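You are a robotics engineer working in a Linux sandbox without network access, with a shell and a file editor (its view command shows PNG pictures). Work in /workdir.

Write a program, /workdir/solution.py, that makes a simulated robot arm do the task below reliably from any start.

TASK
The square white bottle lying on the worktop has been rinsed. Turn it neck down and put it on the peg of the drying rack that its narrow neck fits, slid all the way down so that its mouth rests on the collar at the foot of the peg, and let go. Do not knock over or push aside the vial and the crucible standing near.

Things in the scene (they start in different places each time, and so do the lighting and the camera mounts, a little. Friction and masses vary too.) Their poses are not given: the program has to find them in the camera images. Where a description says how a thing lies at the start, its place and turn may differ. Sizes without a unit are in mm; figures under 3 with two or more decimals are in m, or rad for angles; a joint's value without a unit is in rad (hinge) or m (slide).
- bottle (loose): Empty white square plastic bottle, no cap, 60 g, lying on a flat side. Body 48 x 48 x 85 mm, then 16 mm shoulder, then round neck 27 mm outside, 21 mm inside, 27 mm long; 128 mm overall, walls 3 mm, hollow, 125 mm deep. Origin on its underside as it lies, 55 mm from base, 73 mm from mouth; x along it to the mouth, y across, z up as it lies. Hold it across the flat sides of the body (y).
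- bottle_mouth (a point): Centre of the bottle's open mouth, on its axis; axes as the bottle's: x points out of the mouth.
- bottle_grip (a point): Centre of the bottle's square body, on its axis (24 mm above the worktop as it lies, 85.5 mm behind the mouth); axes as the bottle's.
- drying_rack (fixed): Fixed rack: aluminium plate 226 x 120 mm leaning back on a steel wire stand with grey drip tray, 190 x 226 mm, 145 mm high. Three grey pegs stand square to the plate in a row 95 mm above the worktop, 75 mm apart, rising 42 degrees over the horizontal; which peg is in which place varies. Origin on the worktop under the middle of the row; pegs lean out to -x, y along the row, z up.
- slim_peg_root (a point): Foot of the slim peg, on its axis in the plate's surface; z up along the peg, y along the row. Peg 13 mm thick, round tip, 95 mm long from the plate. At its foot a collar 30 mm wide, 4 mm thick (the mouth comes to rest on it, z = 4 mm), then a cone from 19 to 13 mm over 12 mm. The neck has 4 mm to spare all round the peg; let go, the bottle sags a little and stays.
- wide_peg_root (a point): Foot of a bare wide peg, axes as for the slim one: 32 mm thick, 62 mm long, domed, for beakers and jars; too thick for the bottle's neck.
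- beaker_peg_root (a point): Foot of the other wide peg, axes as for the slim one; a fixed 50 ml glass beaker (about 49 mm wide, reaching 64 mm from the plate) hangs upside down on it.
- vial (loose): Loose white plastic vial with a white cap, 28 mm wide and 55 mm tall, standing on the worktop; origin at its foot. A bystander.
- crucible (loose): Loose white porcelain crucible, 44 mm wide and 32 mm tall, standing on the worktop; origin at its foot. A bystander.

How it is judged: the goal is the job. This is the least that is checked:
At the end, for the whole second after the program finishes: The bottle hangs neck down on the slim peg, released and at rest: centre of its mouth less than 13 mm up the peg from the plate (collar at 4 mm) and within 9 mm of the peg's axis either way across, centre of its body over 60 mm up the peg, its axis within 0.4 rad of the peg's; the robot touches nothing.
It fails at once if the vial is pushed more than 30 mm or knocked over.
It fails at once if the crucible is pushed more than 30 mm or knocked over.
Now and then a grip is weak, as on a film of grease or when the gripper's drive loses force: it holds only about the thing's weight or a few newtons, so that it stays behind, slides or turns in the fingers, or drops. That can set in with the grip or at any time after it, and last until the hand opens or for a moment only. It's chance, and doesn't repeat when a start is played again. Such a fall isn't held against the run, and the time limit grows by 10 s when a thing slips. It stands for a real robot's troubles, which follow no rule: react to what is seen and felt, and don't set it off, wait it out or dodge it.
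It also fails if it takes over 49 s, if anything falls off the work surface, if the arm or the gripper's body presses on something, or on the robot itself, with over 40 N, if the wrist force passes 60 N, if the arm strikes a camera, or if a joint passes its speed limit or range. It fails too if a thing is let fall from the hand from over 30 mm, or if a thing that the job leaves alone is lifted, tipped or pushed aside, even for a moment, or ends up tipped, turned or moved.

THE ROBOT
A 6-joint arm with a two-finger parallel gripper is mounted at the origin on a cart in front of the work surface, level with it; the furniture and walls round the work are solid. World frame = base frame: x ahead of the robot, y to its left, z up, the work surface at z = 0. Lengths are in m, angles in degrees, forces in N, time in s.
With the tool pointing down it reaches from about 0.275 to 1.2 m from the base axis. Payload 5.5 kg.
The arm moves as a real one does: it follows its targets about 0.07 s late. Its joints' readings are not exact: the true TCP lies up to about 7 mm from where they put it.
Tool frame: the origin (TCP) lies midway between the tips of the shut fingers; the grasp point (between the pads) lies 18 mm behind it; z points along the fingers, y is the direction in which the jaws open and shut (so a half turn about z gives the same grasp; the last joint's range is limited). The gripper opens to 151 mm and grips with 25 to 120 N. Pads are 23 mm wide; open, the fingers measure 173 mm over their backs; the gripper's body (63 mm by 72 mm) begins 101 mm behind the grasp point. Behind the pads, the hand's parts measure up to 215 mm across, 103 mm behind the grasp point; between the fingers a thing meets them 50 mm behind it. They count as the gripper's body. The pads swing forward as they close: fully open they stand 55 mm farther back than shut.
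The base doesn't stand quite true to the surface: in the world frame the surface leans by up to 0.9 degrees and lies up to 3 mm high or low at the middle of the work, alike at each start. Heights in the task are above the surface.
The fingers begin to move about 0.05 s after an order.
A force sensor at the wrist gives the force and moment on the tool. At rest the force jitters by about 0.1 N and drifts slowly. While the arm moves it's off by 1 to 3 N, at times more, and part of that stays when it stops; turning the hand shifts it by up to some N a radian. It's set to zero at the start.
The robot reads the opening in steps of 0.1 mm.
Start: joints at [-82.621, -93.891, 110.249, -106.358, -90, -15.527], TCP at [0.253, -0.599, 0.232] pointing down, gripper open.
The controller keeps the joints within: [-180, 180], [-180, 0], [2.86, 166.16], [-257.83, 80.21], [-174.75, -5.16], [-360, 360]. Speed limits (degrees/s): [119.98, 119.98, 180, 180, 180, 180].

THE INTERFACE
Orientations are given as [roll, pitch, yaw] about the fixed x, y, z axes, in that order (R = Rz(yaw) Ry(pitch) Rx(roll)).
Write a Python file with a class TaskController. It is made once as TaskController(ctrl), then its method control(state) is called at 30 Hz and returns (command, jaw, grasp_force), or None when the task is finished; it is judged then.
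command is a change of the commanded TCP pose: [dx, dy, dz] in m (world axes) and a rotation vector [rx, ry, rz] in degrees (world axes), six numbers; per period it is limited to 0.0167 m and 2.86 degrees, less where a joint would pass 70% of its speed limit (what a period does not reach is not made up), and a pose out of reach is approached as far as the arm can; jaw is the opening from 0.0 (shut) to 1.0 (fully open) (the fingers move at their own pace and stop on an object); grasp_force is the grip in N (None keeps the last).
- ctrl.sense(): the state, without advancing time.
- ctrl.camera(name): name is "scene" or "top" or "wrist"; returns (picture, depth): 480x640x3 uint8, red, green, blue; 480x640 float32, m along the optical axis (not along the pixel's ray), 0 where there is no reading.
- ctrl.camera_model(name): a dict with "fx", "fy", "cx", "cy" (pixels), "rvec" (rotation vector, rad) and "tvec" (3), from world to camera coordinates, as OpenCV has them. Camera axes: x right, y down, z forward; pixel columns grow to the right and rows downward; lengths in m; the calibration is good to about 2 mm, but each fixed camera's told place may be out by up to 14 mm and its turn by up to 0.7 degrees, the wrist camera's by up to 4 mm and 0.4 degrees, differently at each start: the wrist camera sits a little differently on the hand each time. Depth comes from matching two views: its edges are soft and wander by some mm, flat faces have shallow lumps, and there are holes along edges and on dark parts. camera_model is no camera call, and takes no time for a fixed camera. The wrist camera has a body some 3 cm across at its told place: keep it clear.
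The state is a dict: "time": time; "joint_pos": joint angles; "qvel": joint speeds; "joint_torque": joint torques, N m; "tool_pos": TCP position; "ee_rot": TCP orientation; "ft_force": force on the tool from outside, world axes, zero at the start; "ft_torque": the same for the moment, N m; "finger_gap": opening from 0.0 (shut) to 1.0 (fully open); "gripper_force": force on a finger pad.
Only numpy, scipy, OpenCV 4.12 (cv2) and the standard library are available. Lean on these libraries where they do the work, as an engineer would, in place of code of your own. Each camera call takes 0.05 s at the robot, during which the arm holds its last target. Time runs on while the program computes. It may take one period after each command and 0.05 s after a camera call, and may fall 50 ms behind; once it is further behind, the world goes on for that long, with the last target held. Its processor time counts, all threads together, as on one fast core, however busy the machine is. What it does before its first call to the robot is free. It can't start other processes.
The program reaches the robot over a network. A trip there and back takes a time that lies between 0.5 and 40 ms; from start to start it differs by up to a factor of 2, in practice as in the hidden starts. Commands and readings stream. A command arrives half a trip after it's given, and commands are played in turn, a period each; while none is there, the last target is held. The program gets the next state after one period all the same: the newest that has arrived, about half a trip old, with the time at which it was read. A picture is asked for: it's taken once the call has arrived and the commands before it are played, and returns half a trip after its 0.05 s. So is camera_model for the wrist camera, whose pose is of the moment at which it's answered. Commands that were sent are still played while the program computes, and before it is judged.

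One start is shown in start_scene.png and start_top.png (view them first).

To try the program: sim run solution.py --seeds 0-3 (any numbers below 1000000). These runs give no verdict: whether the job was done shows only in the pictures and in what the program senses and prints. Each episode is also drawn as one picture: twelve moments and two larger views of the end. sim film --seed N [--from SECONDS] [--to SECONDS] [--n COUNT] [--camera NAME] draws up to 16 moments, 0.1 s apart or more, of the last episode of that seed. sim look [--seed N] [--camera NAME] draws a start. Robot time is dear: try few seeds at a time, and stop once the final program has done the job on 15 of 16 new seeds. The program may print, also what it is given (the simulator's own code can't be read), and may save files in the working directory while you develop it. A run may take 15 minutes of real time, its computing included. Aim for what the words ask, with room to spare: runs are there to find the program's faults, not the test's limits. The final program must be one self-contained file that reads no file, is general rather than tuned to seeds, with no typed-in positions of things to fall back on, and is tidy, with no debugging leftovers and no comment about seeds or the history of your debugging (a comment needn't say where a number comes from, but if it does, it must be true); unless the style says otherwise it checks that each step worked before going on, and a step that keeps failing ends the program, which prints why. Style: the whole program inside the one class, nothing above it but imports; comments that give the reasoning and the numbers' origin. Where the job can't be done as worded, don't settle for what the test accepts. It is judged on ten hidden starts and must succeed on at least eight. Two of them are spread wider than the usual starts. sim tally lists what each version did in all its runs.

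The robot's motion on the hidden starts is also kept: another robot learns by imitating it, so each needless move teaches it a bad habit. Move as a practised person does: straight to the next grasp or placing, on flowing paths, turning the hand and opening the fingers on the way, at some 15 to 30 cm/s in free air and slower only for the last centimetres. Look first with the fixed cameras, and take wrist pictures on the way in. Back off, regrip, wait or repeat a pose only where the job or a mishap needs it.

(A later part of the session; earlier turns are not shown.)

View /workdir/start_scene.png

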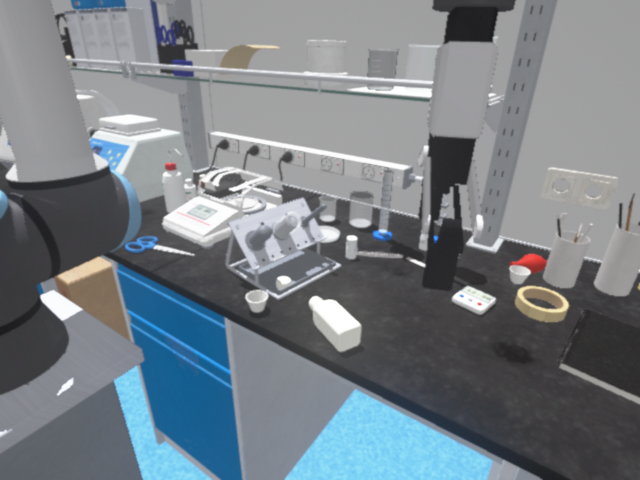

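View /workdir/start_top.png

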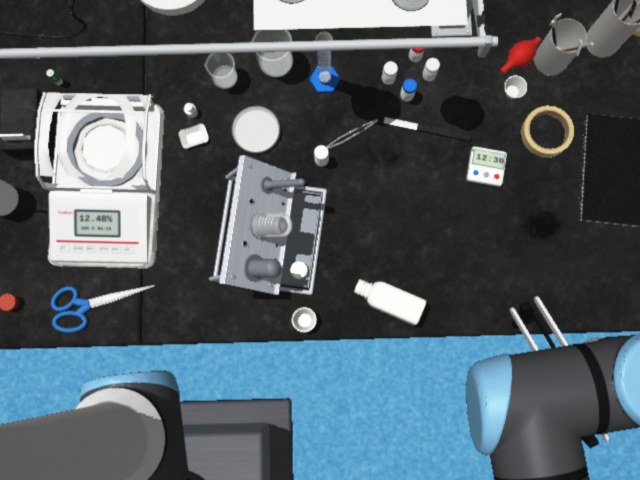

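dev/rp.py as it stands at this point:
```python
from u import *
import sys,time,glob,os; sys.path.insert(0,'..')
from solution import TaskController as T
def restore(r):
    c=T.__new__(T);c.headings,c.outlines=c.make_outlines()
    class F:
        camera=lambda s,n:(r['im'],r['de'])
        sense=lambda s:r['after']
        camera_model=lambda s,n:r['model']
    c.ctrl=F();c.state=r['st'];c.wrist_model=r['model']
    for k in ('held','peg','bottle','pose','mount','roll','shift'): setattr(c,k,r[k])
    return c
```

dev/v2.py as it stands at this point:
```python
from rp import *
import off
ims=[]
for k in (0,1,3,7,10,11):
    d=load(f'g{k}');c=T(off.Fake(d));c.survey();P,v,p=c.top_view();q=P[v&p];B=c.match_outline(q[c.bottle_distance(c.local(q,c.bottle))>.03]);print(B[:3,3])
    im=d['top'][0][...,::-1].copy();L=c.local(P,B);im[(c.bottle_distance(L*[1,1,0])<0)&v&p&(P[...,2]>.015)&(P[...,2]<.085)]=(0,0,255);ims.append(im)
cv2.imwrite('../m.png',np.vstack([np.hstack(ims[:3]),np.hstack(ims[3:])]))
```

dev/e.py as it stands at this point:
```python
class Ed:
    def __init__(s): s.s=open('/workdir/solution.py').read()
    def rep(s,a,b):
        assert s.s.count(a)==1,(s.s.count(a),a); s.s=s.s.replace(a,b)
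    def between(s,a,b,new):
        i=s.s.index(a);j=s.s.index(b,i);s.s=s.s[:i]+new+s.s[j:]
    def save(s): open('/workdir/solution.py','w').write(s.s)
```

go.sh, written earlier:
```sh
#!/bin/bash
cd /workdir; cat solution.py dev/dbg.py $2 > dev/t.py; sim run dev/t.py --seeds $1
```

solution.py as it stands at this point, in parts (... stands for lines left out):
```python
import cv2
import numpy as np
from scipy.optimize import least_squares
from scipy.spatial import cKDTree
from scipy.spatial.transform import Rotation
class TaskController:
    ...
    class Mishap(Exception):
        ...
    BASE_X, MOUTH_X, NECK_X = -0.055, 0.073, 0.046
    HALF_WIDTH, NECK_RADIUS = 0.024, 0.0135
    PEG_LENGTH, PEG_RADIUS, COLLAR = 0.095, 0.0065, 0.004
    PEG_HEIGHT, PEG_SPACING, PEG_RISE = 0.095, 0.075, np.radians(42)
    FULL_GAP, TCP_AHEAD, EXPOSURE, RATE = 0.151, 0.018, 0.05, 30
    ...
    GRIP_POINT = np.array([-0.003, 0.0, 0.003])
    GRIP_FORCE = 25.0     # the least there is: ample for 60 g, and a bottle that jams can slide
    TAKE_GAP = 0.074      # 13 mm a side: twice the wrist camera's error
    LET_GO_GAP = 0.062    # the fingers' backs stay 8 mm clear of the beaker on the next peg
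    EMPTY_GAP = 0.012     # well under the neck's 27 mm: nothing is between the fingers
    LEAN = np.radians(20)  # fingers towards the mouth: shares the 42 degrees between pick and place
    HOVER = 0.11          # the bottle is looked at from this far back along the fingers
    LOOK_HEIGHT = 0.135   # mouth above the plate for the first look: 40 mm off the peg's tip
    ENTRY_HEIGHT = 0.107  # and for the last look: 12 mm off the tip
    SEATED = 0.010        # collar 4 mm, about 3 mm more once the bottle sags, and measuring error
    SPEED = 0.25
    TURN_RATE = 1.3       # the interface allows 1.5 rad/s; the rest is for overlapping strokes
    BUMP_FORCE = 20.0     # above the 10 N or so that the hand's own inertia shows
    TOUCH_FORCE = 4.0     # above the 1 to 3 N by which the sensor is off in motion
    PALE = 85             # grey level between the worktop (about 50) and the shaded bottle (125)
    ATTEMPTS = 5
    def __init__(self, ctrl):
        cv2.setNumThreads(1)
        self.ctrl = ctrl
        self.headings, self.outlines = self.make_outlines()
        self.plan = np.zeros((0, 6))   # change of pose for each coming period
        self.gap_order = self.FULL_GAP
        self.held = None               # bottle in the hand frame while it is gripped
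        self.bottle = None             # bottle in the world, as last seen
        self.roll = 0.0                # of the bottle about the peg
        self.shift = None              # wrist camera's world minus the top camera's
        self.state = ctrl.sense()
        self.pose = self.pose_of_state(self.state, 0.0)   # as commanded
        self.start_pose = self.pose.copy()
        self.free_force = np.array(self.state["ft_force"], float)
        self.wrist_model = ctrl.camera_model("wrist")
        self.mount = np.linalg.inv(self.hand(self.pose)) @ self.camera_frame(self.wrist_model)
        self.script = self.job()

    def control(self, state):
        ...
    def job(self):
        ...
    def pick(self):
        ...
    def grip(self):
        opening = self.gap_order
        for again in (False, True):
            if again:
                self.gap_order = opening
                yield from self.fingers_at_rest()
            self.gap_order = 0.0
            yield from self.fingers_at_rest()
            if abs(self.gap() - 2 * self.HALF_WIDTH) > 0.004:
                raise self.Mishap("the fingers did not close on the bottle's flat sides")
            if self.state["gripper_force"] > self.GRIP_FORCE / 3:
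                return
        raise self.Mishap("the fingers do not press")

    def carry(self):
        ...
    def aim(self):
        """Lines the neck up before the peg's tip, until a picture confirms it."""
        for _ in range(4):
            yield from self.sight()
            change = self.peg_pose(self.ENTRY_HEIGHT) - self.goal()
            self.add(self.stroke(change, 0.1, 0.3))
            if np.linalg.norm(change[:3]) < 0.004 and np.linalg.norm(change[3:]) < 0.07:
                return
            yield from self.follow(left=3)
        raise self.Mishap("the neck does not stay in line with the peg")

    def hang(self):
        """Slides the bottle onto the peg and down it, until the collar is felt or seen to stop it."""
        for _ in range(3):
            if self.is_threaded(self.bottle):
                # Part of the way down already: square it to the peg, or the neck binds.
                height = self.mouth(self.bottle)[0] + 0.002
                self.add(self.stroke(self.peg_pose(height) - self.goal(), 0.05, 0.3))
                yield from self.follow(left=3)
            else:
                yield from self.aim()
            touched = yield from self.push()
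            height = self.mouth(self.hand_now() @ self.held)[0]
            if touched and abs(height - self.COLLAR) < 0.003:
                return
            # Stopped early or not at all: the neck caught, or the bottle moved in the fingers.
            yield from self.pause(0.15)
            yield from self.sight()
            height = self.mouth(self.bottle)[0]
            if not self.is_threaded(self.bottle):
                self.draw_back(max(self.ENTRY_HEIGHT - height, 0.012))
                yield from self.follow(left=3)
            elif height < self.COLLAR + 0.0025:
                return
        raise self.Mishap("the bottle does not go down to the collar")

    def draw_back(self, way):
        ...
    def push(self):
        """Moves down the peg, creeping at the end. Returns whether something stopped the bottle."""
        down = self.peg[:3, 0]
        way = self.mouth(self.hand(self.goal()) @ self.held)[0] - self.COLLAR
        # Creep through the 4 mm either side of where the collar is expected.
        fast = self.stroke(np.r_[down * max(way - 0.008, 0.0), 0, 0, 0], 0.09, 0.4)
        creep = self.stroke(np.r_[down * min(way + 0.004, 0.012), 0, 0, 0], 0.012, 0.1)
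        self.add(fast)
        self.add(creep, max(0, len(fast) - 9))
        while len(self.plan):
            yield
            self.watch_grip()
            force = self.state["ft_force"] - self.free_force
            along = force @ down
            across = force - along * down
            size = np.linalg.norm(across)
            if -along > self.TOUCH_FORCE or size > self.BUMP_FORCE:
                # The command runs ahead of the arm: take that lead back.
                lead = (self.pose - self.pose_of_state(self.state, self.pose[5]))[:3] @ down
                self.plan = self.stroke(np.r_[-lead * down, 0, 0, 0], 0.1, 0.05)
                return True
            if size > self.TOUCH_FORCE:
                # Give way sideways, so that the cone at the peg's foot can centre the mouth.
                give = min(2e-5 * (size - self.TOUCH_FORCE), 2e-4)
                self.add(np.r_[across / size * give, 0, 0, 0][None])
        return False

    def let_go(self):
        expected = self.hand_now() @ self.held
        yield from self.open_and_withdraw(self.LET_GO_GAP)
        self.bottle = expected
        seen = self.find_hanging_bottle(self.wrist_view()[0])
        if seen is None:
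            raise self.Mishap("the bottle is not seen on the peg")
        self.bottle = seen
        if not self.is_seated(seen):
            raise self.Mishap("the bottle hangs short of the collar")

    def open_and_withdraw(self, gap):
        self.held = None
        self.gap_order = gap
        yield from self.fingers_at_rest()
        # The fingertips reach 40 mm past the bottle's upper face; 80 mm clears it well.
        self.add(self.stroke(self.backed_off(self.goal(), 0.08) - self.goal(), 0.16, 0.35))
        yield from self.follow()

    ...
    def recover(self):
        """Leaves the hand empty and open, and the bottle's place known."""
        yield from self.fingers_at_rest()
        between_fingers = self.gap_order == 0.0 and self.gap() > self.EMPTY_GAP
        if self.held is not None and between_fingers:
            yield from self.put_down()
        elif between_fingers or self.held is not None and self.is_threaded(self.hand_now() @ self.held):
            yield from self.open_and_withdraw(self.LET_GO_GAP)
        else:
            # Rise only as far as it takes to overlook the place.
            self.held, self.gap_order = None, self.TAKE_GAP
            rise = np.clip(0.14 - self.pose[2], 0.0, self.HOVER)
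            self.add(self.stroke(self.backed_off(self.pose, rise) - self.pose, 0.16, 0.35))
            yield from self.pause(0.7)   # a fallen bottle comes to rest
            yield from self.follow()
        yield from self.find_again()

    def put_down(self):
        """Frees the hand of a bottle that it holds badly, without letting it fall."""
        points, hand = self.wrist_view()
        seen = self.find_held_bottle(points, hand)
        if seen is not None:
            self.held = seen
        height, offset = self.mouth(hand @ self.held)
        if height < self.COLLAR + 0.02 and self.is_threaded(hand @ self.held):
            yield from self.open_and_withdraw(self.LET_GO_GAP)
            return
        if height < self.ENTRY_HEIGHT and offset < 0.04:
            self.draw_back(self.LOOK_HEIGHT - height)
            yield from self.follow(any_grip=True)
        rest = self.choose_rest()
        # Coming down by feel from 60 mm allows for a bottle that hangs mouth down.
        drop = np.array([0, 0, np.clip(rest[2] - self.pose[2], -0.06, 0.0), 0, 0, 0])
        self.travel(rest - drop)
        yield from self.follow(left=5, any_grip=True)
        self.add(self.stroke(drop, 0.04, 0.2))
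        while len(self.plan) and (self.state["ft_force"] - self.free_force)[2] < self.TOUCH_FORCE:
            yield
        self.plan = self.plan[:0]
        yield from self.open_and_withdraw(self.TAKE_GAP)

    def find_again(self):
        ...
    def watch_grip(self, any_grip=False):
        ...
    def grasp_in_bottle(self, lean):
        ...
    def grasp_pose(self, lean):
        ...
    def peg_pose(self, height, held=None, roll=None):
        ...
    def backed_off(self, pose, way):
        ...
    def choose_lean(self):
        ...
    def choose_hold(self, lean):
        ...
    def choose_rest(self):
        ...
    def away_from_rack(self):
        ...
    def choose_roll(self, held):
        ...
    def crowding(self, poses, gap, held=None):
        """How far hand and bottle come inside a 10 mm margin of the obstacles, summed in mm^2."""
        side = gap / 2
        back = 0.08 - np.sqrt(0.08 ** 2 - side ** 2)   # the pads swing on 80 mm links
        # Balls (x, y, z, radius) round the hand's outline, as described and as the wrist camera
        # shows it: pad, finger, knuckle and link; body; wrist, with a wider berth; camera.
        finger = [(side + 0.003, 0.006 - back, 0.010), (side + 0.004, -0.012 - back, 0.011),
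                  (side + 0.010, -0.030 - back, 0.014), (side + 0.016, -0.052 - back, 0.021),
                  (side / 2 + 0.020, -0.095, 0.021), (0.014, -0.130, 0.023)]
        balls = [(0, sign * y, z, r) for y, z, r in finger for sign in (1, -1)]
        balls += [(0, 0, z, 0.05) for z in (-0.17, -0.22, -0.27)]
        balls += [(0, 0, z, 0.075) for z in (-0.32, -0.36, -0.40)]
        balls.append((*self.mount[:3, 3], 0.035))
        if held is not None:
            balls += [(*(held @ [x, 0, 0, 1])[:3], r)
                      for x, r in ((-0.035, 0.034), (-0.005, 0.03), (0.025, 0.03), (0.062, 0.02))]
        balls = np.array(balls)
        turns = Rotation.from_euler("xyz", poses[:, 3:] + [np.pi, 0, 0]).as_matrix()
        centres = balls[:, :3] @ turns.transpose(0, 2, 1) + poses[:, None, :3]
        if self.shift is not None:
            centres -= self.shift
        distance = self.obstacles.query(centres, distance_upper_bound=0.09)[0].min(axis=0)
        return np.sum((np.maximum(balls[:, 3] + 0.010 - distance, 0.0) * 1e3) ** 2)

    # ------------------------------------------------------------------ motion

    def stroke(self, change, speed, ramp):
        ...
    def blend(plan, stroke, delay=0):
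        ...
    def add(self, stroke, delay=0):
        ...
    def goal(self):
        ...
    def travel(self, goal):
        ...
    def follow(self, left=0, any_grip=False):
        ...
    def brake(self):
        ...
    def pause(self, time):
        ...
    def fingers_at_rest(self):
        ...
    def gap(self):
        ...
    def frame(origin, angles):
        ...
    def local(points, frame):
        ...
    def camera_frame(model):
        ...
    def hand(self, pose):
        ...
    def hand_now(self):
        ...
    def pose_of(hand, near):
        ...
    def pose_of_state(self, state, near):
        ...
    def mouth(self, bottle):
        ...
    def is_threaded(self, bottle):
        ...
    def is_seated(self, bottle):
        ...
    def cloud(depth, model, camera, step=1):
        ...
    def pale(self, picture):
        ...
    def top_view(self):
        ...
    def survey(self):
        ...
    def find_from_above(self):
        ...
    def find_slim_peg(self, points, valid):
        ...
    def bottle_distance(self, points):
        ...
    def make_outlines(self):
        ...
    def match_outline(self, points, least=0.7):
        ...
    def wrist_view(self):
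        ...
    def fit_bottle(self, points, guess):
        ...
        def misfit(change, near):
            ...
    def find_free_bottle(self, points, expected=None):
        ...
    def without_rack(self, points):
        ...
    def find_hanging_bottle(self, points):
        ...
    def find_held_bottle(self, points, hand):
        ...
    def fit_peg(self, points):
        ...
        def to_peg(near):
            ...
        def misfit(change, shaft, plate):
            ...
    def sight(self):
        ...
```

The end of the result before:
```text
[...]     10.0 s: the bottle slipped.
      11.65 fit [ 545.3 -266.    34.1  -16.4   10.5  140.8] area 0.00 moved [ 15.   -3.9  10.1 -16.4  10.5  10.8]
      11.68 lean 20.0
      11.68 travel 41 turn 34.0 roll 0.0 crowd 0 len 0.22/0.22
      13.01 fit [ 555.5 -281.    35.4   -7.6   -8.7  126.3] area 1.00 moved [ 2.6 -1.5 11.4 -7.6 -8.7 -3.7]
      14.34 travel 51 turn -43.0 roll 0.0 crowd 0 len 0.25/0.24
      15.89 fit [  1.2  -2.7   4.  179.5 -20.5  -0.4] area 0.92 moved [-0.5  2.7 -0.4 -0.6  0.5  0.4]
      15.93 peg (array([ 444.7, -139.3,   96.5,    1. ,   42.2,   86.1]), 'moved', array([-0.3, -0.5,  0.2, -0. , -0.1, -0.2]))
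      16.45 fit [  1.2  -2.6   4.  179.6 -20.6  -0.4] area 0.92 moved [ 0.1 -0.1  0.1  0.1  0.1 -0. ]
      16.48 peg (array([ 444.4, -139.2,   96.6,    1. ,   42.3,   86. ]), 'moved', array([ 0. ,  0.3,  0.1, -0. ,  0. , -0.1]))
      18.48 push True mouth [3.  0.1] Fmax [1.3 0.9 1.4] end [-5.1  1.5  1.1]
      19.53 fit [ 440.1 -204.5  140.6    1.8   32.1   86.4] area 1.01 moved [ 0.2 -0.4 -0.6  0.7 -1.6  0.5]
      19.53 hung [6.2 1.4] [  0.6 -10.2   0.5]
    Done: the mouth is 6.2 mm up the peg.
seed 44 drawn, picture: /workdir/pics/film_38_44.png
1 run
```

```bash
cd /workdir/dev; cat > v2.py <<'E'
from rp import *
log,rec=load('r19795_2370_646')
for st,p,ff,c,g in log:
    if np.linalg.norm(st['ft_force']-ff)>6: print(round(st['time'],2),st['tool_pos'],(st['ft_force']-ff).round(1),round(st['finger_gap']*151))
log,rec=load('r19937_2439_570')
cv2.imwrite('../m.png',np.hstack([r['im'][...,::-1] for r in rec[6:9]]))
bad=0
for f in ('r19937_2439_570','r19713_2280_952','r19254_1791_98'):
  log,rec=load(f)
  for r in [r for r in rec if r['held'] is not None][:2]:
    c=restore(r);p,h=c.wrist_view();true=c.find_held_bottle(p,h);o=[]
    for a in (-60,-30,-12,0,12,30,60):
      for d in ([0,0,0],[.02,0,0],[-.025,0,0],[0,0,.02],[.01,0,-.015]):
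        c.held=true@c.frame(d,[0,np.radians(a),0]);s=c.find_held_bottle(p,h)
        e=99 if s is None else np.linalg.norm((s-true)@[.073,0,0,1])*1e3
        if e>1: o.append((a,d,round(e,1)))
    print(f,o)
E
python3 v2.py
for L in 48 -20; do cat > f_lean.py <<E

_Dbg = TaskController
class TaskController(_Dbg):
    n = 0
    def choose_lean(s):
        s.n += 1
        return np.radians($L) if s.n == 1 else super().choose_lean()
    def pick(s):
        yield from super().pick()
        if s.n == 1: s.held = np.linalg.inv(s.grasp_in_bottle(s.LEAN))
E
./go.sh 49 dev/f_lean.py | grep -v -E "drift|printed|hold 0.0" | cut -c1-150; done
```

View /workdir/m.png

```text
8.05 [ 0.4983 -0.403   0.0061] [-5.   4.7 29.6] 48
8.08 [ 0.4985 -0.4032  0.006 ] [-3.7  4.5 29.9] 48
11.28 [ 0.496  -0.4026  0.0058] [-3.6  3.7 17.2] 48
15.22 [ 0.4621 -0.2416  0.1286] [-2.3 -3.8  4.9] 48
19.88 [ 0.4582 -0.2416  0.1297] [-2.4 -4.3  4.5] 48
r19937_2439_570 [(60, [-0.025, 0, 0], np.float64(2.5))]
r19937_2439_570 [(0, [0, 0, 0.02], np.float64(1.3))]
r19713_2280_952 [(60, [-0.025, 0, 0], np.float64(5.0))]
r19713_2280_952 [(60, [-0.025, 0, 0], np.float64(2.0))]
r19254_1791_98 [(60, [0, 0, 0], 99)]
r19254_1791_98 [(30, [-0.025, 0, 0], np.float64(1.1)), (60, [-0.025, 0, 0], np.float64(3.5))]
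seed 49: ran (10.72 s, 0.05 s of it while the program computed)
  peaks (forces smoothed over 0.04 s; joint_speed as a share of its limit): {'wrist_N': 4.89, 'joint_speed': 0.45}
    /workdir/data/r20051_2525_690.pkl
      0.00 travel 81 turn 157.0 roll 0.0 crowd 0 len 0.31/0.31
      2.66 fit [ 464.1 -349.6   27.8    1.    -0.1   89. ] area 0.94 moved [ 6.4 -0.1  3.8  1.  -0.1 -1. ]
      3.99 travel 52 turn 2.0 roll 0.0 crowd 0 len 0.24/0.23
      5.58 fit [   0.1    0.4    5.4 -179.   -47.9   -0.1] area 0.93 moved [-1.  -0.4 -2.1  0.9 27.9  0.1]
      5.62 peg (array([ 486.4, -105.3,   94.6,    2. ,   42.1,   93.8]), 'moved', array([ 3.9,  4.5, -2.2,  0. ,  0.1,  2.2]))
      6.23 fit [   0.     0.3    5.5 -179.   -47.9   -0.5] area 0.93 moved [-0.   0.2 -0.1 -0.3  0.   0.3]
      6.27 peg (array([ 487.5, -105.3,   95.9,    2. ,   41.9,   93.8]), 'moved', array([-1. , -1. ,  1. ,  0. , -0.2,  0. ]))
      8.37 push True mouth [1.5 0. ] Fmax [1.  1.4 1.8] end [-4.5  0.5  0.2]
      9.43 fit [ 492.  -169.9  139.1    5.6   31.7   94. ] area 0.98 moved [ 1.5 -0.6 -0.3  3.5 -1.5  0.5]
      9.43 hung [5.1 1.9] [  3.4 -10.1   0.5]
    Done: the mouth is 5.1 mm up the peg.
seed 49 drawn, picture: /workdir/pics/film_39_49.png
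1 run
seed 49: ran (17.95 s, 0.12 s of it while the program computed)
  peaks (forces smoothed over 0.04 s; joint_speed as a share of its limit): {'wrist_N': 7.07, 'joint_speed': 0.46}
    /workdir/data/r20080_2549_761.pkl
      0.00 travel 78 turn 157.0 roll 0.0 crowd 0 len 0.37/0.37
      2.51 fit [ 458.5 -348.1   23.9   -1.2   -0.3   85.1] area 0.99 moved [-0.1  1.5 -0.1 -1.2 -0.3 -4.9]
      3.84 travel 45 turn 6.0 roll 0.0 crowd 0 len 0.25/0.23
      5.20 fit [   3.8    0.4    2.2 -180.    20.    -3.3] area 0.89 moved [  1.3  -0.4   2.2  -1.5 -40.    4. ]
      5.29 peg (array([ 486.5, -105.3,   93.6,    2.1,   42.2,   93.9]), 'moved', array([ 0.8, -1.1, -1.1,  0. ,  0.2,  2.3]))
    5.3 s: the bottle has turned too far in the fingers.
      5.51 fit [   4.     0.7    2.2 -179.7   20.1   -3.6] area 0.91 moved [ 0.2 -0.3 -0.1  0.4 -0.   0.3]
      5.51 travel 36 turn -4.0 roll 0.0 crowd 0 len 0.18/0.18
      9.33 fit [ 496.8 -245.5  188.3 -160.4   69.3  -73.2] area 0.00 moved [ -2.5  -1.6 -13.1 -18.5  75.1 -26. ]
      9.33 fit [ 453.9 -348.    23.9   -0.6   -0.5   85.4] area 1.01 moved [-4.   2.1 -0.1 -0.6 -0.5 -4.6]
      9.33 lean 20.0
      9.33 travel 31 turn -2.0 roll 0.0 crowd 0 len 0.08/0.07
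      10.28 fit [ 459.8 -348.5   26.4    1.1   -0.1   91.6] area 1.03 moved [ 3.5  0.2  2.4  1.1 -0.1  1.6]
      11.62 travel 45 turn 2.0 roll 0.0 crowd 0 len 0.24/0.23
      12.97 fit [   1.8    0.3    4.2 -179.2  -19.9    0.3] area 0.88 moved [ 0.1 -0.3 -0.3  0.9 -0.1 -0.3]
      13.01 peg (array([ 486.1, -105.4,   94.8,    2.3,   42.2,   94.2]), 'moved', array([-0.9,  0.4,  0.9, -0. , -0. ,  0.2]))
      13.53 fit [   1.5    0.6    4.1 -179.2  -19.8    0. ] area 0.94 moved [-0.3 -0.3 -0.  -0.  -0.   0.3]
      13.56 peg (array([ 486.3, -105.3,   94.3,    2.1,   41.9,   94. ]), 'moved', array([ 0.4, -0.2, -0.3, -0. , -0.3, -0.1]))
      15.59 push True mouth [2.6 0.1] Fmax [1.3 0.9 0.8] end [-5.2  1.4  0.4]
      16.65 fit [ 491.5 -170.6  137.7    4.7   31.5   94.3] area 0.98 moved [ 0.8 -1.1 -0.6  2.4 -1.7  0.6]
      16.65 hung [5.9 1.7] [  2.3 -10.3   0.6]
    Done: the mouth is 5.9 mm up the peg.
seed 49 drawn, picture: /workdir/pics/film_40_49.png
1 run
```

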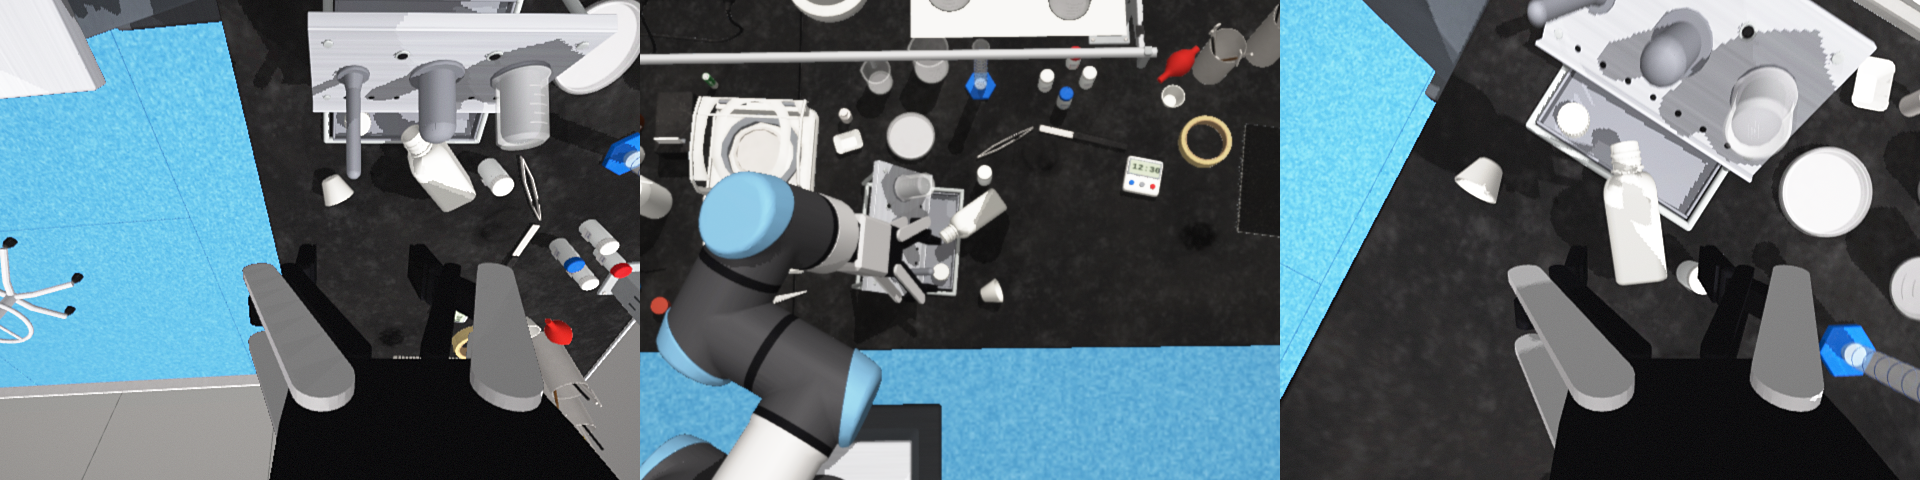

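```bash
cd /workdir/dev; python3 - <<'E'
from e import Ed
e=Ed()
e.rep('''        self.roll = 0.0                # of''','''        self.taken_from = None         # and where it last lay on the worktop
        self.peg = None
        self.obstacles = None          # points from the top camera
        self.surfaces = None           # points of the last wrist picture
        self.roll = 0.0                # of''')
e.rep('''                return
            yield from self.follow(left=3)
        raise self.Mishap("the neck''','''                return
            yield from self.follow(left=4)
        raise self.Mishap("the neck''')
e.rep('''            if -along > self.TOUCH_FORCE or size''','''            creeping = len(self.plan) < len(creep)   # before that, the sensor is less quiet
            if -along > self.TOUCH_FORCE * (1 if creeping else 2) or size''')
e.rep('''        expected = self.hand_now() @ self.held
        yield from self.open_and_withdraw(self.LET_GO_GAP)
        self.bottle = expected
''','''        yield from self.open_and_withdraw(self.LET_GO_GAP)
''')
e.rep('''known."""
        yield from self.fingers_at_rest()
''','''known."""
        yield from self.pause(0.15)
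        yield from self.fingers_at_rest()
        # The arm stands still now; if a joint's limit cut a command short, it is not where it was sent.
        self.pose = self.pose_of_state(self.state, self.pose[5])
''')
e.rep("self.stroke(drop, 0.04, 0.2)","self.stroke(drop, 0.05, 0.8)")
e.rep('''        if self.shift is not None:
            centres -= self.shift
        distance = self.obstacles.query(centres, distance_upper_bound=0.09)[0].min(axis=0)
        return np.sum((np.maximum(balls[:, 3] + 0.010 - distance, 0.0) * 1e3) ** 2)
''','''        if self.shift is not None:
            centres -= self.shift
        distance = self.obstacles.query(centres, distance_upper_bound=0.09)[0].min(axis=0)
        # The wrist, 0.38 m behind the grasp point, also has to keep off the arm's inner reach.
        wrist = poses[:, :2] - 0.38 * turns[:, :2, 2]
        inside = np.r_[balls[:, 3] + 0.010 - distance, 0.3 - np.linalg.norm(wrist, axis=1).min()]
        return np.sum((np.maximum(inside, 0.0) * 1e3) ** 2)
''')
e.rep("reach 40 mm past the bottle's upper face; 80 mm clears it well.","reach about 40 mm past the bottle's upper face; 80 mm clears it well.")
e.save()
E
cd ..; awk 'length>104{print FILENAME": "FNR": "length}' solution.py; sed -n 1,420p solution.py
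```

```text
solution.py: 706: 105
import cv2
import numpy as np
from scipy.optimize import least_squares
from scipy.spatial import cKDTree
from scipy.spatial.transform import Rotation


class TaskController:
    """Hangs the rinsed bottle neck down on the slim peg of the drying rack.

    The top camera finds bottle, rack and obstacles to a few centimetres. The bottle is taken
    with its mouth on the wrist camera's side of the hand, so that this camera later sees neck and
    peg in one picture: its mounting error and the arm's error then drop out of the aim.

    Units are m, rad, N and s. Frames are 4x4 matrices:
      hand    the tool's axes, origin at the grasp point;
      bottle  origin on its axis 55 mm from the base, x to the mouth, z out of the upper face;
      peg     origin at the slim peg's foot, x down the peg into the plate, y along the row,
              so that a bottle on the peg has the same axes.
    A pose is the hand frame as [x, y, z, roll, pitch, heading], all angles 0 pointing down.
    The steps of the job are generators that yield once per control period.
    """

    class Mishap(Exception):
        """A step did not work."""

    # Sizes from the task's description.
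    BASE_X, MOUTH_X, NECK_X = -0.055, 0.073, 0.046
    HALF_WIDTH, NECK_RADIUS = 0.024, 0.0135
    PEG_LENGTH, PEG_RADIUS, COLLAR = 0.095, 0.0065, 0.004
    PEG_HEIGHT, PEG_SPACING, PEG_RISE = 0.095, 0.075, np.radians(42)
    FULL_GAP, TCP_AHEAD, EXPOSURE, RATE = 0.151, 0.018, 0.05, 30

    # The grasp: near the centre of mass (52 mm from the base, going by the walls), so that a weak
    # grip has no moment to hold, and 3 mm above the axis to keep the fingertips off the worktop.
    GRIP_POINT = np.array([-0.003, 0.0, 0.003])
    GRIP_FORCE = 25.0     # the least there is: ample for 60 g, and a bottle that jams can slide
    TAKE_GAP = 0.074      # 13 mm a side: twice the wrist camera's error
    LET_GO_GAP = 0.062    # the fingers' backs stay 8 mm clear of the beaker on the next peg
    EMPTY_GAP = 0.012     # well under the neck's 27 mm: nothing is between the fingers
    LEAN = np.radians(20)  # fingers towards the mouth: shares the 42 degrees between pick and place

    HOVER = 0.11          # the bottle is looked at from this far back along the fingers
    LOOK_HEIGHT = 0.135   # mouth above the plate for the first look: 40 mm off the peg's tip
    ENTRY_HEIGHT = 0.107  # and for the last look: 12 mm off the tip
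    SEATED = 0.010        # collar 4 mm, about 3 mm more once the bottle sags, and measuring error

    SPEED = 0.25
    TURN_RATE = 1.3       # the interface allows 1.5 rad/s; the rest is for overlapping strokes
    BUMP_FORCE = 20.0     # above the 10 N or so that the hand's own inertia shows
    TOUCH_FORCE = 4.0     # above the 1 to 3 N by which the sensor is off in motion
    PALE = 85             # grey level between the worktop (about 50) and the shaded bottle (125)
    ATTEMPTS = 5

    def __init__(self, ctrl):
        cv2.setNumThreads(1)
        self.ctrl = ctrl
        self.headings, self.outlines = self.make_outlines()
        self.plan = np.zeros((0, 6))   # change of pose for each coming period
        self.gap_order = self.FULL_GAP
        self.held = None               # bottle in the hand frame while it is gripped
        self.bottle = None             # bottle in the world, as last seen
        self.taken_from = None         # and where it last lay on the worktop
        self.peg = None
        self.obstacles = None          # points from the top camera
        self.surfaces = None           # points of the last wrist picture
        self.roll = 0.0                # of the bottle about the peg
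        self.shift = None              # wrist camera's world minus the top camera's
        self.state = ctrl.sense()
        self.pose = self.pose_of_state(self.state, 0.0)   # as commanded
        self.start_pose = self.pose.copy()
        self.free_force = np.array(self.state["ft_force"], float)
        self.wrist_model = ctrl.camera_model("wrist")
        self.mount = np.linalg.inv(self.hand(self.pose)) @ self.camera_frame(self.wrist_model)
        self.script = self.job()

    def control(self, state):
        self.state = state
        # The force's offset wanders as the hand turns; following it slowly leaves the contacts.
        self.free_force += 0.04 * (state["ft_force"] - self.free_force)
        try:
            next(self.script)
        except StopIteration:
            return None
        old = self.hand(self.pose)
        self.pose = self.pose + self.plan[:1].sum(axis=0)
        self.plan = self.plan[1:]
        new = self.hand(self.pose)
        step = (new - old)[:3] @ [0, 0, self.TCP_AHEAD, 1]
        turn = Rotation.from_matrix(new[:3, :3] @ old[:3, :3].T).as_rotvec(degrees=True)
        return np.r_[step, turn], self.gap_order / self.FULL_GAP, self.GRIP_FORCE

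    # ------------------------------------------------------------------ the job

    def job(self):
        try:
            self.survey()
        except self.Mishap as why:
            print(f"Stopped: {why}.")
            return
        for attempt in range(self.ATTEMPTS):
            try:
                if attempt:
                    yield from self.recover()
                if not self.is_seated(self.bottle):
                    yield from self.pick()
                    if not self.is_threaded(self.bottle):
                        yield from self.carry()
                    yield from self.hang()
                    yield from self.let_go()
                print(f"Done: the mouth is {self.mouth(self.bottle)[0] * 1e3:.1f} mm up the peg.")
                return
            except self.Mishap as why:
                print(f"{self.state['time']:.1f} s: {why}.")
                self.brake()
        yield from self.pause(0.3)
        print(f"Stopped: the job failed {self.ATTEMPTS} times.")

    def pick(self):
        lean = self.choose_lean()
        self.gap_order = self.LET_GO_GAP if self.is_threaded(self.bottle) else self.TAKE_GAP
        self.travel(self.backed_off(self.grasp_pose(lean), self.HOVER))
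        # A camera call holds the arm, so pictures are taken where a stroke has nearly run out.
        yield from self.follow(left=6)
        seen = self.find_free_bottle(self.wrist_view()[0], self.bottle)
        if seen is None:
            raise self.Mishap("the bottle is not where it was seen")
        if self.shift is None:
            # The top camera's error is nearly the same for the rack as for the bottle beside it.
            self.shift = seen[:3, 3] - self.bottle[:3, 3]
            self.peg[:3, 3] += self.shift
        self.bottle = seen
        grasp, self.gap_order = self.choose_hold(lean)
        hover = self.backed_off(grasp, self.HOVER)
        # The correction must be over before the fingertips come down beside the bottle.
        correction = self.stroke(hover - self.goal(), self.SPEED / 2, 0.3)
        self.add(correction)
        self.add(self.stroke(grasp - hover, 0.16, 0.45), max(0, len(correction) - 16))
        yield from self.follow(left=2)
        yield from self.grip()
        self.held = np.linalg.inv(self.hand(self.pose)) @ self.bottle
        self.held[1, 3] = 0.0   # the pads centre it
        if not self.is_threaded(self.bottle):
            self.taken_from = self.bottle

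    def grip(self):
        opening = self.gap_order
        for again in (False, True):
            if again:
                self.gap_order = opening
                yield from self.fingers_at_rest()
            self.gap_order = 0.0
            yield from self.fingers_at_rest()
            if abs(self.gap() - 2 * self.HALF_WIDTH) > 0.004:
                raise self.Mishap("the fingers did not close on the bottle's flat sides")
            if self.state["gripper_force"] > self.GRIP_FORCE / 3:
                return
        raise self.Mishap("the fingers do not press")

    def carry(self):
        self.roll = self.choose_roll(self.held)[1]
        look = self.peg_pose(self.LOOK_HEIGHT)
        # The peg leaves the picture when the hand pitches further than the usual lean leaves it.
        look[4] = min(look[4], self.PEG_RISE - self.LEAN)
        self.travel(look)
        yield from self.follow(left=6)

    def aim(self):
        """Lines the neck up before the peg's tip, until a picture confirms it."""
        for _ in range(4):
            yield from self.sight()
            change = self.peg_pose(self.ENTRY_HEIGHT) - self.goal()
            self.add(self.stroke(change, 0.1, 0.3))
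            if np.linalg.norm(change[:3]) < 0.004 and np.linalg.norm(change[3:]) < 0.07:
                return
            yield from self.follow(left=4)
        raise self.Mishap("the neck does not stay in line with the peg")

    def hang(self):
        """Slides the bottle onto the peg and down it, until the collar is felt or seen to stop it."""
        for _ in range(3):
            if self.is_threaded(self.bottle):
                # Part of the way down already: square it to the peg, or the neck binds.
                height = self.mouth(self.bottle)[0] + 0.002
                self.add(self.stroke(self.peg_pose(height) - self.goal(), 0.05, 0.3))
                yield from self.follow(left=3)
            else:
                yield from self.aim()
            touched = yield from self.push()
            height = self.mouth(self.hand_now() @ self.held)[0]
            if touched and abs(height - self.COLLAR) < 0.003:
                return
            # Stopped early or not at all: the neck caught, or the bottle moved in the fingers.
            yield from self.pause(0.15)
            yield from self.sight()
            height = self.mouth(self.bottle)[0]
            if not self.is_threaded(self.bottle):
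                self.draw_back(max(self.ENTRY_HEIGHT - height, 0.012))
                yield from self.follow(left=3)
            elif height < self.COLLAR + 0.0025:
                return
        raise self.Mishap("the bottle does not go down to the collar")

    def draw_back(self, way):
        self.add(self.stroke(np.r_[-way * self.peg[:3, 0], 0, 0, 0], 0.08, 0.3))

    def push(self):
        """Moves down the peg, creeping at the end. Returns whether something stopped the bottle."""
        down = self.peg[:3, 0]
        way = self.mouth(self.hand(self.goal()) @ self.held)[0] - self.COLLAR
        # Creep through the 4 mm either side of where the collar is expected.
        fast = self.stroke(np.r_[down * max(way - 0.008, 0.0), 0, 0, 0], 0.09, 0.4)
        creep = self.stroke(np.r_[down * min(way + 0.004, 0.012), 0, 0, 0], 0.012, 0.1)
        self.add(fast)
        self.add(creep, max(0, len(fast) - 9))
        while len(self.plan):
            yield
            self.watch_grip()
            force = self.state["ft_force"] - self.free_force
            along = force @ down
            across = force - along * down
            size = np.linalg.norm(across)
            creeping = len(self.plan) < len(creep)   # before that, the sensor is less quiet
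            if -along > self.TOUCH_FORCE * (1 if creeping else 2) or size > self.BUMP_FORCE:
                # The command runs ahead of the arm: take that lead back.
                lead = (self.pose - self.pose_of_state(self.state, self.pose[5]))[:3] @ down
                self.plan = self.stroke(np.r_[-lead * down, 0, 0, 0], 0.1, 0.05)
                return True
            if size > self.TOUCH_FORCE:
                # Give way sideways, so that the cone at the peg's foot can centre the mouth.
                give = min(2e-5 * (size - self.TOUCH_FORCE), 2e-4)
                self.add(np.r_[across / size * give, 0, 0, 0][None])
        return False

    def let_go(self):
        yield from self.open_and_withdraw(self.LET_GO_GAP)
        seen = self.find_hanging_bottle(self.wrist_view()[0])
        if seen is None:
            raise self.Mishap("the bottle is not seen on the peg")
        self.bottle = seen
        if not self.is_seated(seen):
            raise self.Mishap("the bottle hangs short of the collar")

    def open_and_withdraw(self, gap):
        self.held = None
        self.gap_order = gap
        yield from self.fingers_at_rest()
        # The fingertips reach about 40 mm past the bottle's upper face; 80 mm clears it well.
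        self.add(self.stroke(self.backed_off(self.goal(), 0.08) - self.goal(), 0.16, 0.35))
        yield from self.follow()

    # ------------------------------------------------------------------ mishaps

    def recover(self):
        """Leaves the hand empty and open, and the bottle's place known."""
        yield from self.pause(0.15)
        yield from self.fingers_at_rest()
        # The arm stands still now; if a joint's limit cut a command short, it is not where it was sent.
        self.pose = self.pose_of_state(self.state, self.pose[5])
        between_fingers = self.gap_order == 0.0 and self.gap() > self.EMPTY_GAP
        if self.held is not None and between_fingers:
            yield from self.put_down()
        elif between_fingers or self.held is not None and self.is_threaded(self.hand_now() @ self.held):
            yield from self.open_and_withdraw(self.LET_GO_GAP)
        else:
            # Rise only as far as it takes to overlook the place.
            self.held, self.gap_order = None, self.TAKE_GAP
            rise = np.clip(0.14 - self.pose[2], 0.0, self.HOVER)
            self.add(self.stroke(self.backed_off(self.pose, rise) - self.pose, 0.16, 0.35))
            yield from self.pause(0.7)   # a fallen bottle comes to rest
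            yield from self.follow()
        yield from self.find_again()

    def put_down(self):
        """Frees the hand of a bottle that it holds badly, without letting it fall."""
        points, hand = self.wrist_view()
        seen = self.find_held_bottle(points, hand)
        if seen is not None:
            self.held = seen
        height, offset = self.mouth(hand @ self.held)
        if height < self.COLLAR + 0.02 and self.is_threaded(hand @ self.held):
            yield from self.open_and_withdraw(self.LET_GO_GAP)
            return
        if height < self.ENTRY_HEIGHT and offset < 0.04:
            self.draw_back(self.LOOK_HEIGHT - height)
            yield from self.follow(any_grip=True)
        rest = self.choose_rest()
        # Coming down by feel from 60 mm allows for a bottle that hangs mouth down.
        drop = np.array([0, 0, np.clip(rest[2] - self.pose[2], -0.06, 0.0), 0, 0, 0])
        self.travel(rest - drop)
        yield from self.follow(left=5, any_grip=True)
        self.add(self.stroke(drop, 0.05, 0.8))
        while len(self.plan) and (self.state["ft_force"] - self.free_force)[2] < self.TOUCH_FORCE:
            yield
        self.plan = self.plan[:0]
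        yield from self.open_and_withdraw(self.TAKE_GAP)

    def find_again(self):
        points = self.wrist_view()[0]
        seen = self.find_hanging_bottle(points)
        if seen is None:
            seen = self.find_free_bottle(points)
        if seen is None:
            yield
            seen = self.find_from_above()
        if seen is None:
            # The arm may hide it from the top camera.
            self.travel(self.pose_of(self.hand(self.start_pose), self.pose[5]))
            yield from self.follow()
            seen = self.find_from_above()
        if seen is None:
            raise self.Mishap("no camera finds the bottle")
        self.bottle = seen

    def watch_grip(self, any_grip=False):
        least = self.EMPTY_GAP if any_grip else 2 * self.HALF_WIDTH - 0.005
        if self.held is not None and self.gap() < least:
            raise self.Mishap("the bottle slipped")

    # ------------------------------------------------------------------ where the hand goes

    def grasp_in_bottle(self, lean):
        return self.hand(np.r_[self.GRIP_POINT, 0.0, -lean, 0.0])

    def grasp_pose(self, lean):
        return self.pose_of(self.bottle @ self.grasp_in_bottle(lean), self.pose[5])

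    def peg_pose(self, height, held=None, roll=None):
        """The pose that puts the held bottle on the peg's axis, its mouth `height` off the plate."""
        held = self.held if held is None else held
        roll = self.roll if roll is None else roll
        bottle = self.peg @ self.frame([-height - self.MOUTH_X, 0, 0], [roll, 0, 0])
        return self.pose_of(bottle @ np.linalg.inv(held), self.pose[5])

    def backed_off(self, pose, way):
        return pose - np.r_[way * self.hand(pose)[:3, 2], 0, 0, 0]

    def choose_lean(self):
        """The lean nearest the usual one that clears shelf, rack and bystanders at both ends."""
        best = (np.inf, None)
        for off in (0, 5, -5, -10, 10, -15, -20, -25, 20, -35):
            lean = self.LEAN + np.radians(off)
            grasp = self.grasp_pose(lean)
            poses = [self.backed_off(grasp, way) for way in np.linspace(0, self.HOVER, 4)]
            poses += [grasp + [0, 0, rise, 0, 0, 0] for rise in (0.03, 0.06)]
            cost = 0.1 * off ** 2 + self.crowding(np.array(poses), self.TAKE_GAP)
            if cost < best[0]:
                cost += self.choose_roll(np.linalg.inv(self.grasp_in_bottle(lean)))[0]
                best = min(best, (cost, lean))
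        return best[1]

    def choose_hold(self, lean):
        """(pose, opening): the usual grasp, unless the wrist picture shows something in its way."""
        grasp = self.bottle @ self.grasp_in_bottle(lean)
        near = self.surfaces[np.linalg.norm(self.surfaces - self.bottle[:3, 3], axis=1) < 0.1]
        height = near[:, 2] - self.bottle[2, 3]   # leaves out the worktop and the hand itself
        near = near[(height > -0.016) & (height < 0.06)]
        near = near[self.bottle_distance(self.local(near, self.bottle)) > 0.005]
        best = (np.inf, None, None)
        for gap in (self.gap_order, self.LET_GO_GAP):
            for along in (0.0, 0.012, -0.012, -0.024):
                hand = self.frame(along * self.bottle[:3, 0], [0, 0, 0]) @ grasp
                x, y, z = self.local(near, hand).T
                # What the fingers sweep, with 5 mm to spare: 11 mm thick, 33 mm at the knuckles.
                reach = gap / 2 + np.interp(-z, [0.02, 0.05], [0.011, 0.033]) + 0.005
                hits = np.sum((z < self.TCP_AHEAD) & (abs(x) < 0.0165) & (abs(y) < reach))
                cost = hits + 500 * (abs(along) + self.gap_order - gap)
                if cost < best[0]:
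                    best = (cost, hand, gap)
        return self.pose_of(best[1], self.pose[5]), best[2]

    def choose_rest(self):
        """A pose that lays the held bottle down in the clear, at or near where it was taken."""
        best = (np.inf, None)
        for way in (0.0, 0.05, 0.1):
            for heading in (self.pose[5], np.arctan2(self.taken_from[1, 0], self.taken_from[0, 0])):
                place = self.taken_from[:3, 3] + way * self.away_from_rack()
                rest = self.pose_of(self.frame(place, [0, 0, heading]) @ np.linalg.inv(self.held),
                                    self.pose[5])
                rest[2] = max(rest[2], place[2] + self.GRIP_POINT[2])   # fingertips off the worktop
                rest[4] = np.clip(rest[4], -0.7, 0.7)
                cost = (100 * way + 10 * abs(rest[5] - self.pose[5])
                        + self.crowding(rest[None], self.TAKE_GAP, self.held))
                if cost < best[0]:
                    best = (cost, rest)
        return best[1]

    def away_from_rack(self):
        return np.r_[-self.peg[:2, 0] / np.cos(self.PEG_RISE), 0.0]

    def choose_roll(self, held):
        """(cost, roll): the bottle may turn about the peg, which takes the wrist off the shelf."""
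        best = (np.inf, None)
        for roll in (0, 6, -6, 12, -12, 20, -20):
            cost = 0.3 * roll ** 2
            if cost < best[0]:
                poses = [self.peg_pose(height, held, np.radians(roll))
                         for height in (self.COLLAR, 0.06, self.LOOK_HEIGHT)]
                poses.append(self.backed_off(poses[0], 0.08))
                cost += self.crowding(np.array(poses), 2 * self.HALF_WIDTH)
                best = min(best, (cost, np.radians(roll)))
        return best

    def crowding(self, poses, gap, held=None):
        """How far hand and bottle come inside a 10 mm margin of the obstacles, summed in mm^2."""
        side = gap / 2
        back = 0.08 - np.sqrt(0.08 ** 2 - side ** 2)   # the pads swing on 80 mm links
        # Balls (x, y, z, radius) round the hand's outline, as described and as the wrist camera
        # shows it: pad, finger, knuckle and link; body; wrist, with a wider berth; camera.
        finger = [(side + 0.003, 0.006 - back, 0.010), (side + 0.004, -0.012 - back, 0.011),
                  (side + 0.010, -0.030 - back, 0.014), (side + 0.016, -0.052 - back, 0.021),
                  (side / 2 + 0.020, -0.095, 0.021), (0.014, -0.130, 0.023)]
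        balls = [(0, sign * y, z, r) for y, z, r in finger for sign in (1, -1)]
        balls += [(0, 0, z, 0.05) for z in (-0.17, -0.22, -0.27)]
        balls += [(0, 0, z, 0.075) for z in (-0.32, -0.36, -0.40)]
        balls.append((*self.mount[:3, 3], 0.035))
        if held is not None:
            balls += [(*(held @ [x, 0, 0, 1])[:3], r)
                      for x, r in ((-0.035, 0.034), (-0.005, 0.03), (0.025, 0.03), (0.062, 0.02))]
        balls = np.array(balls)
```

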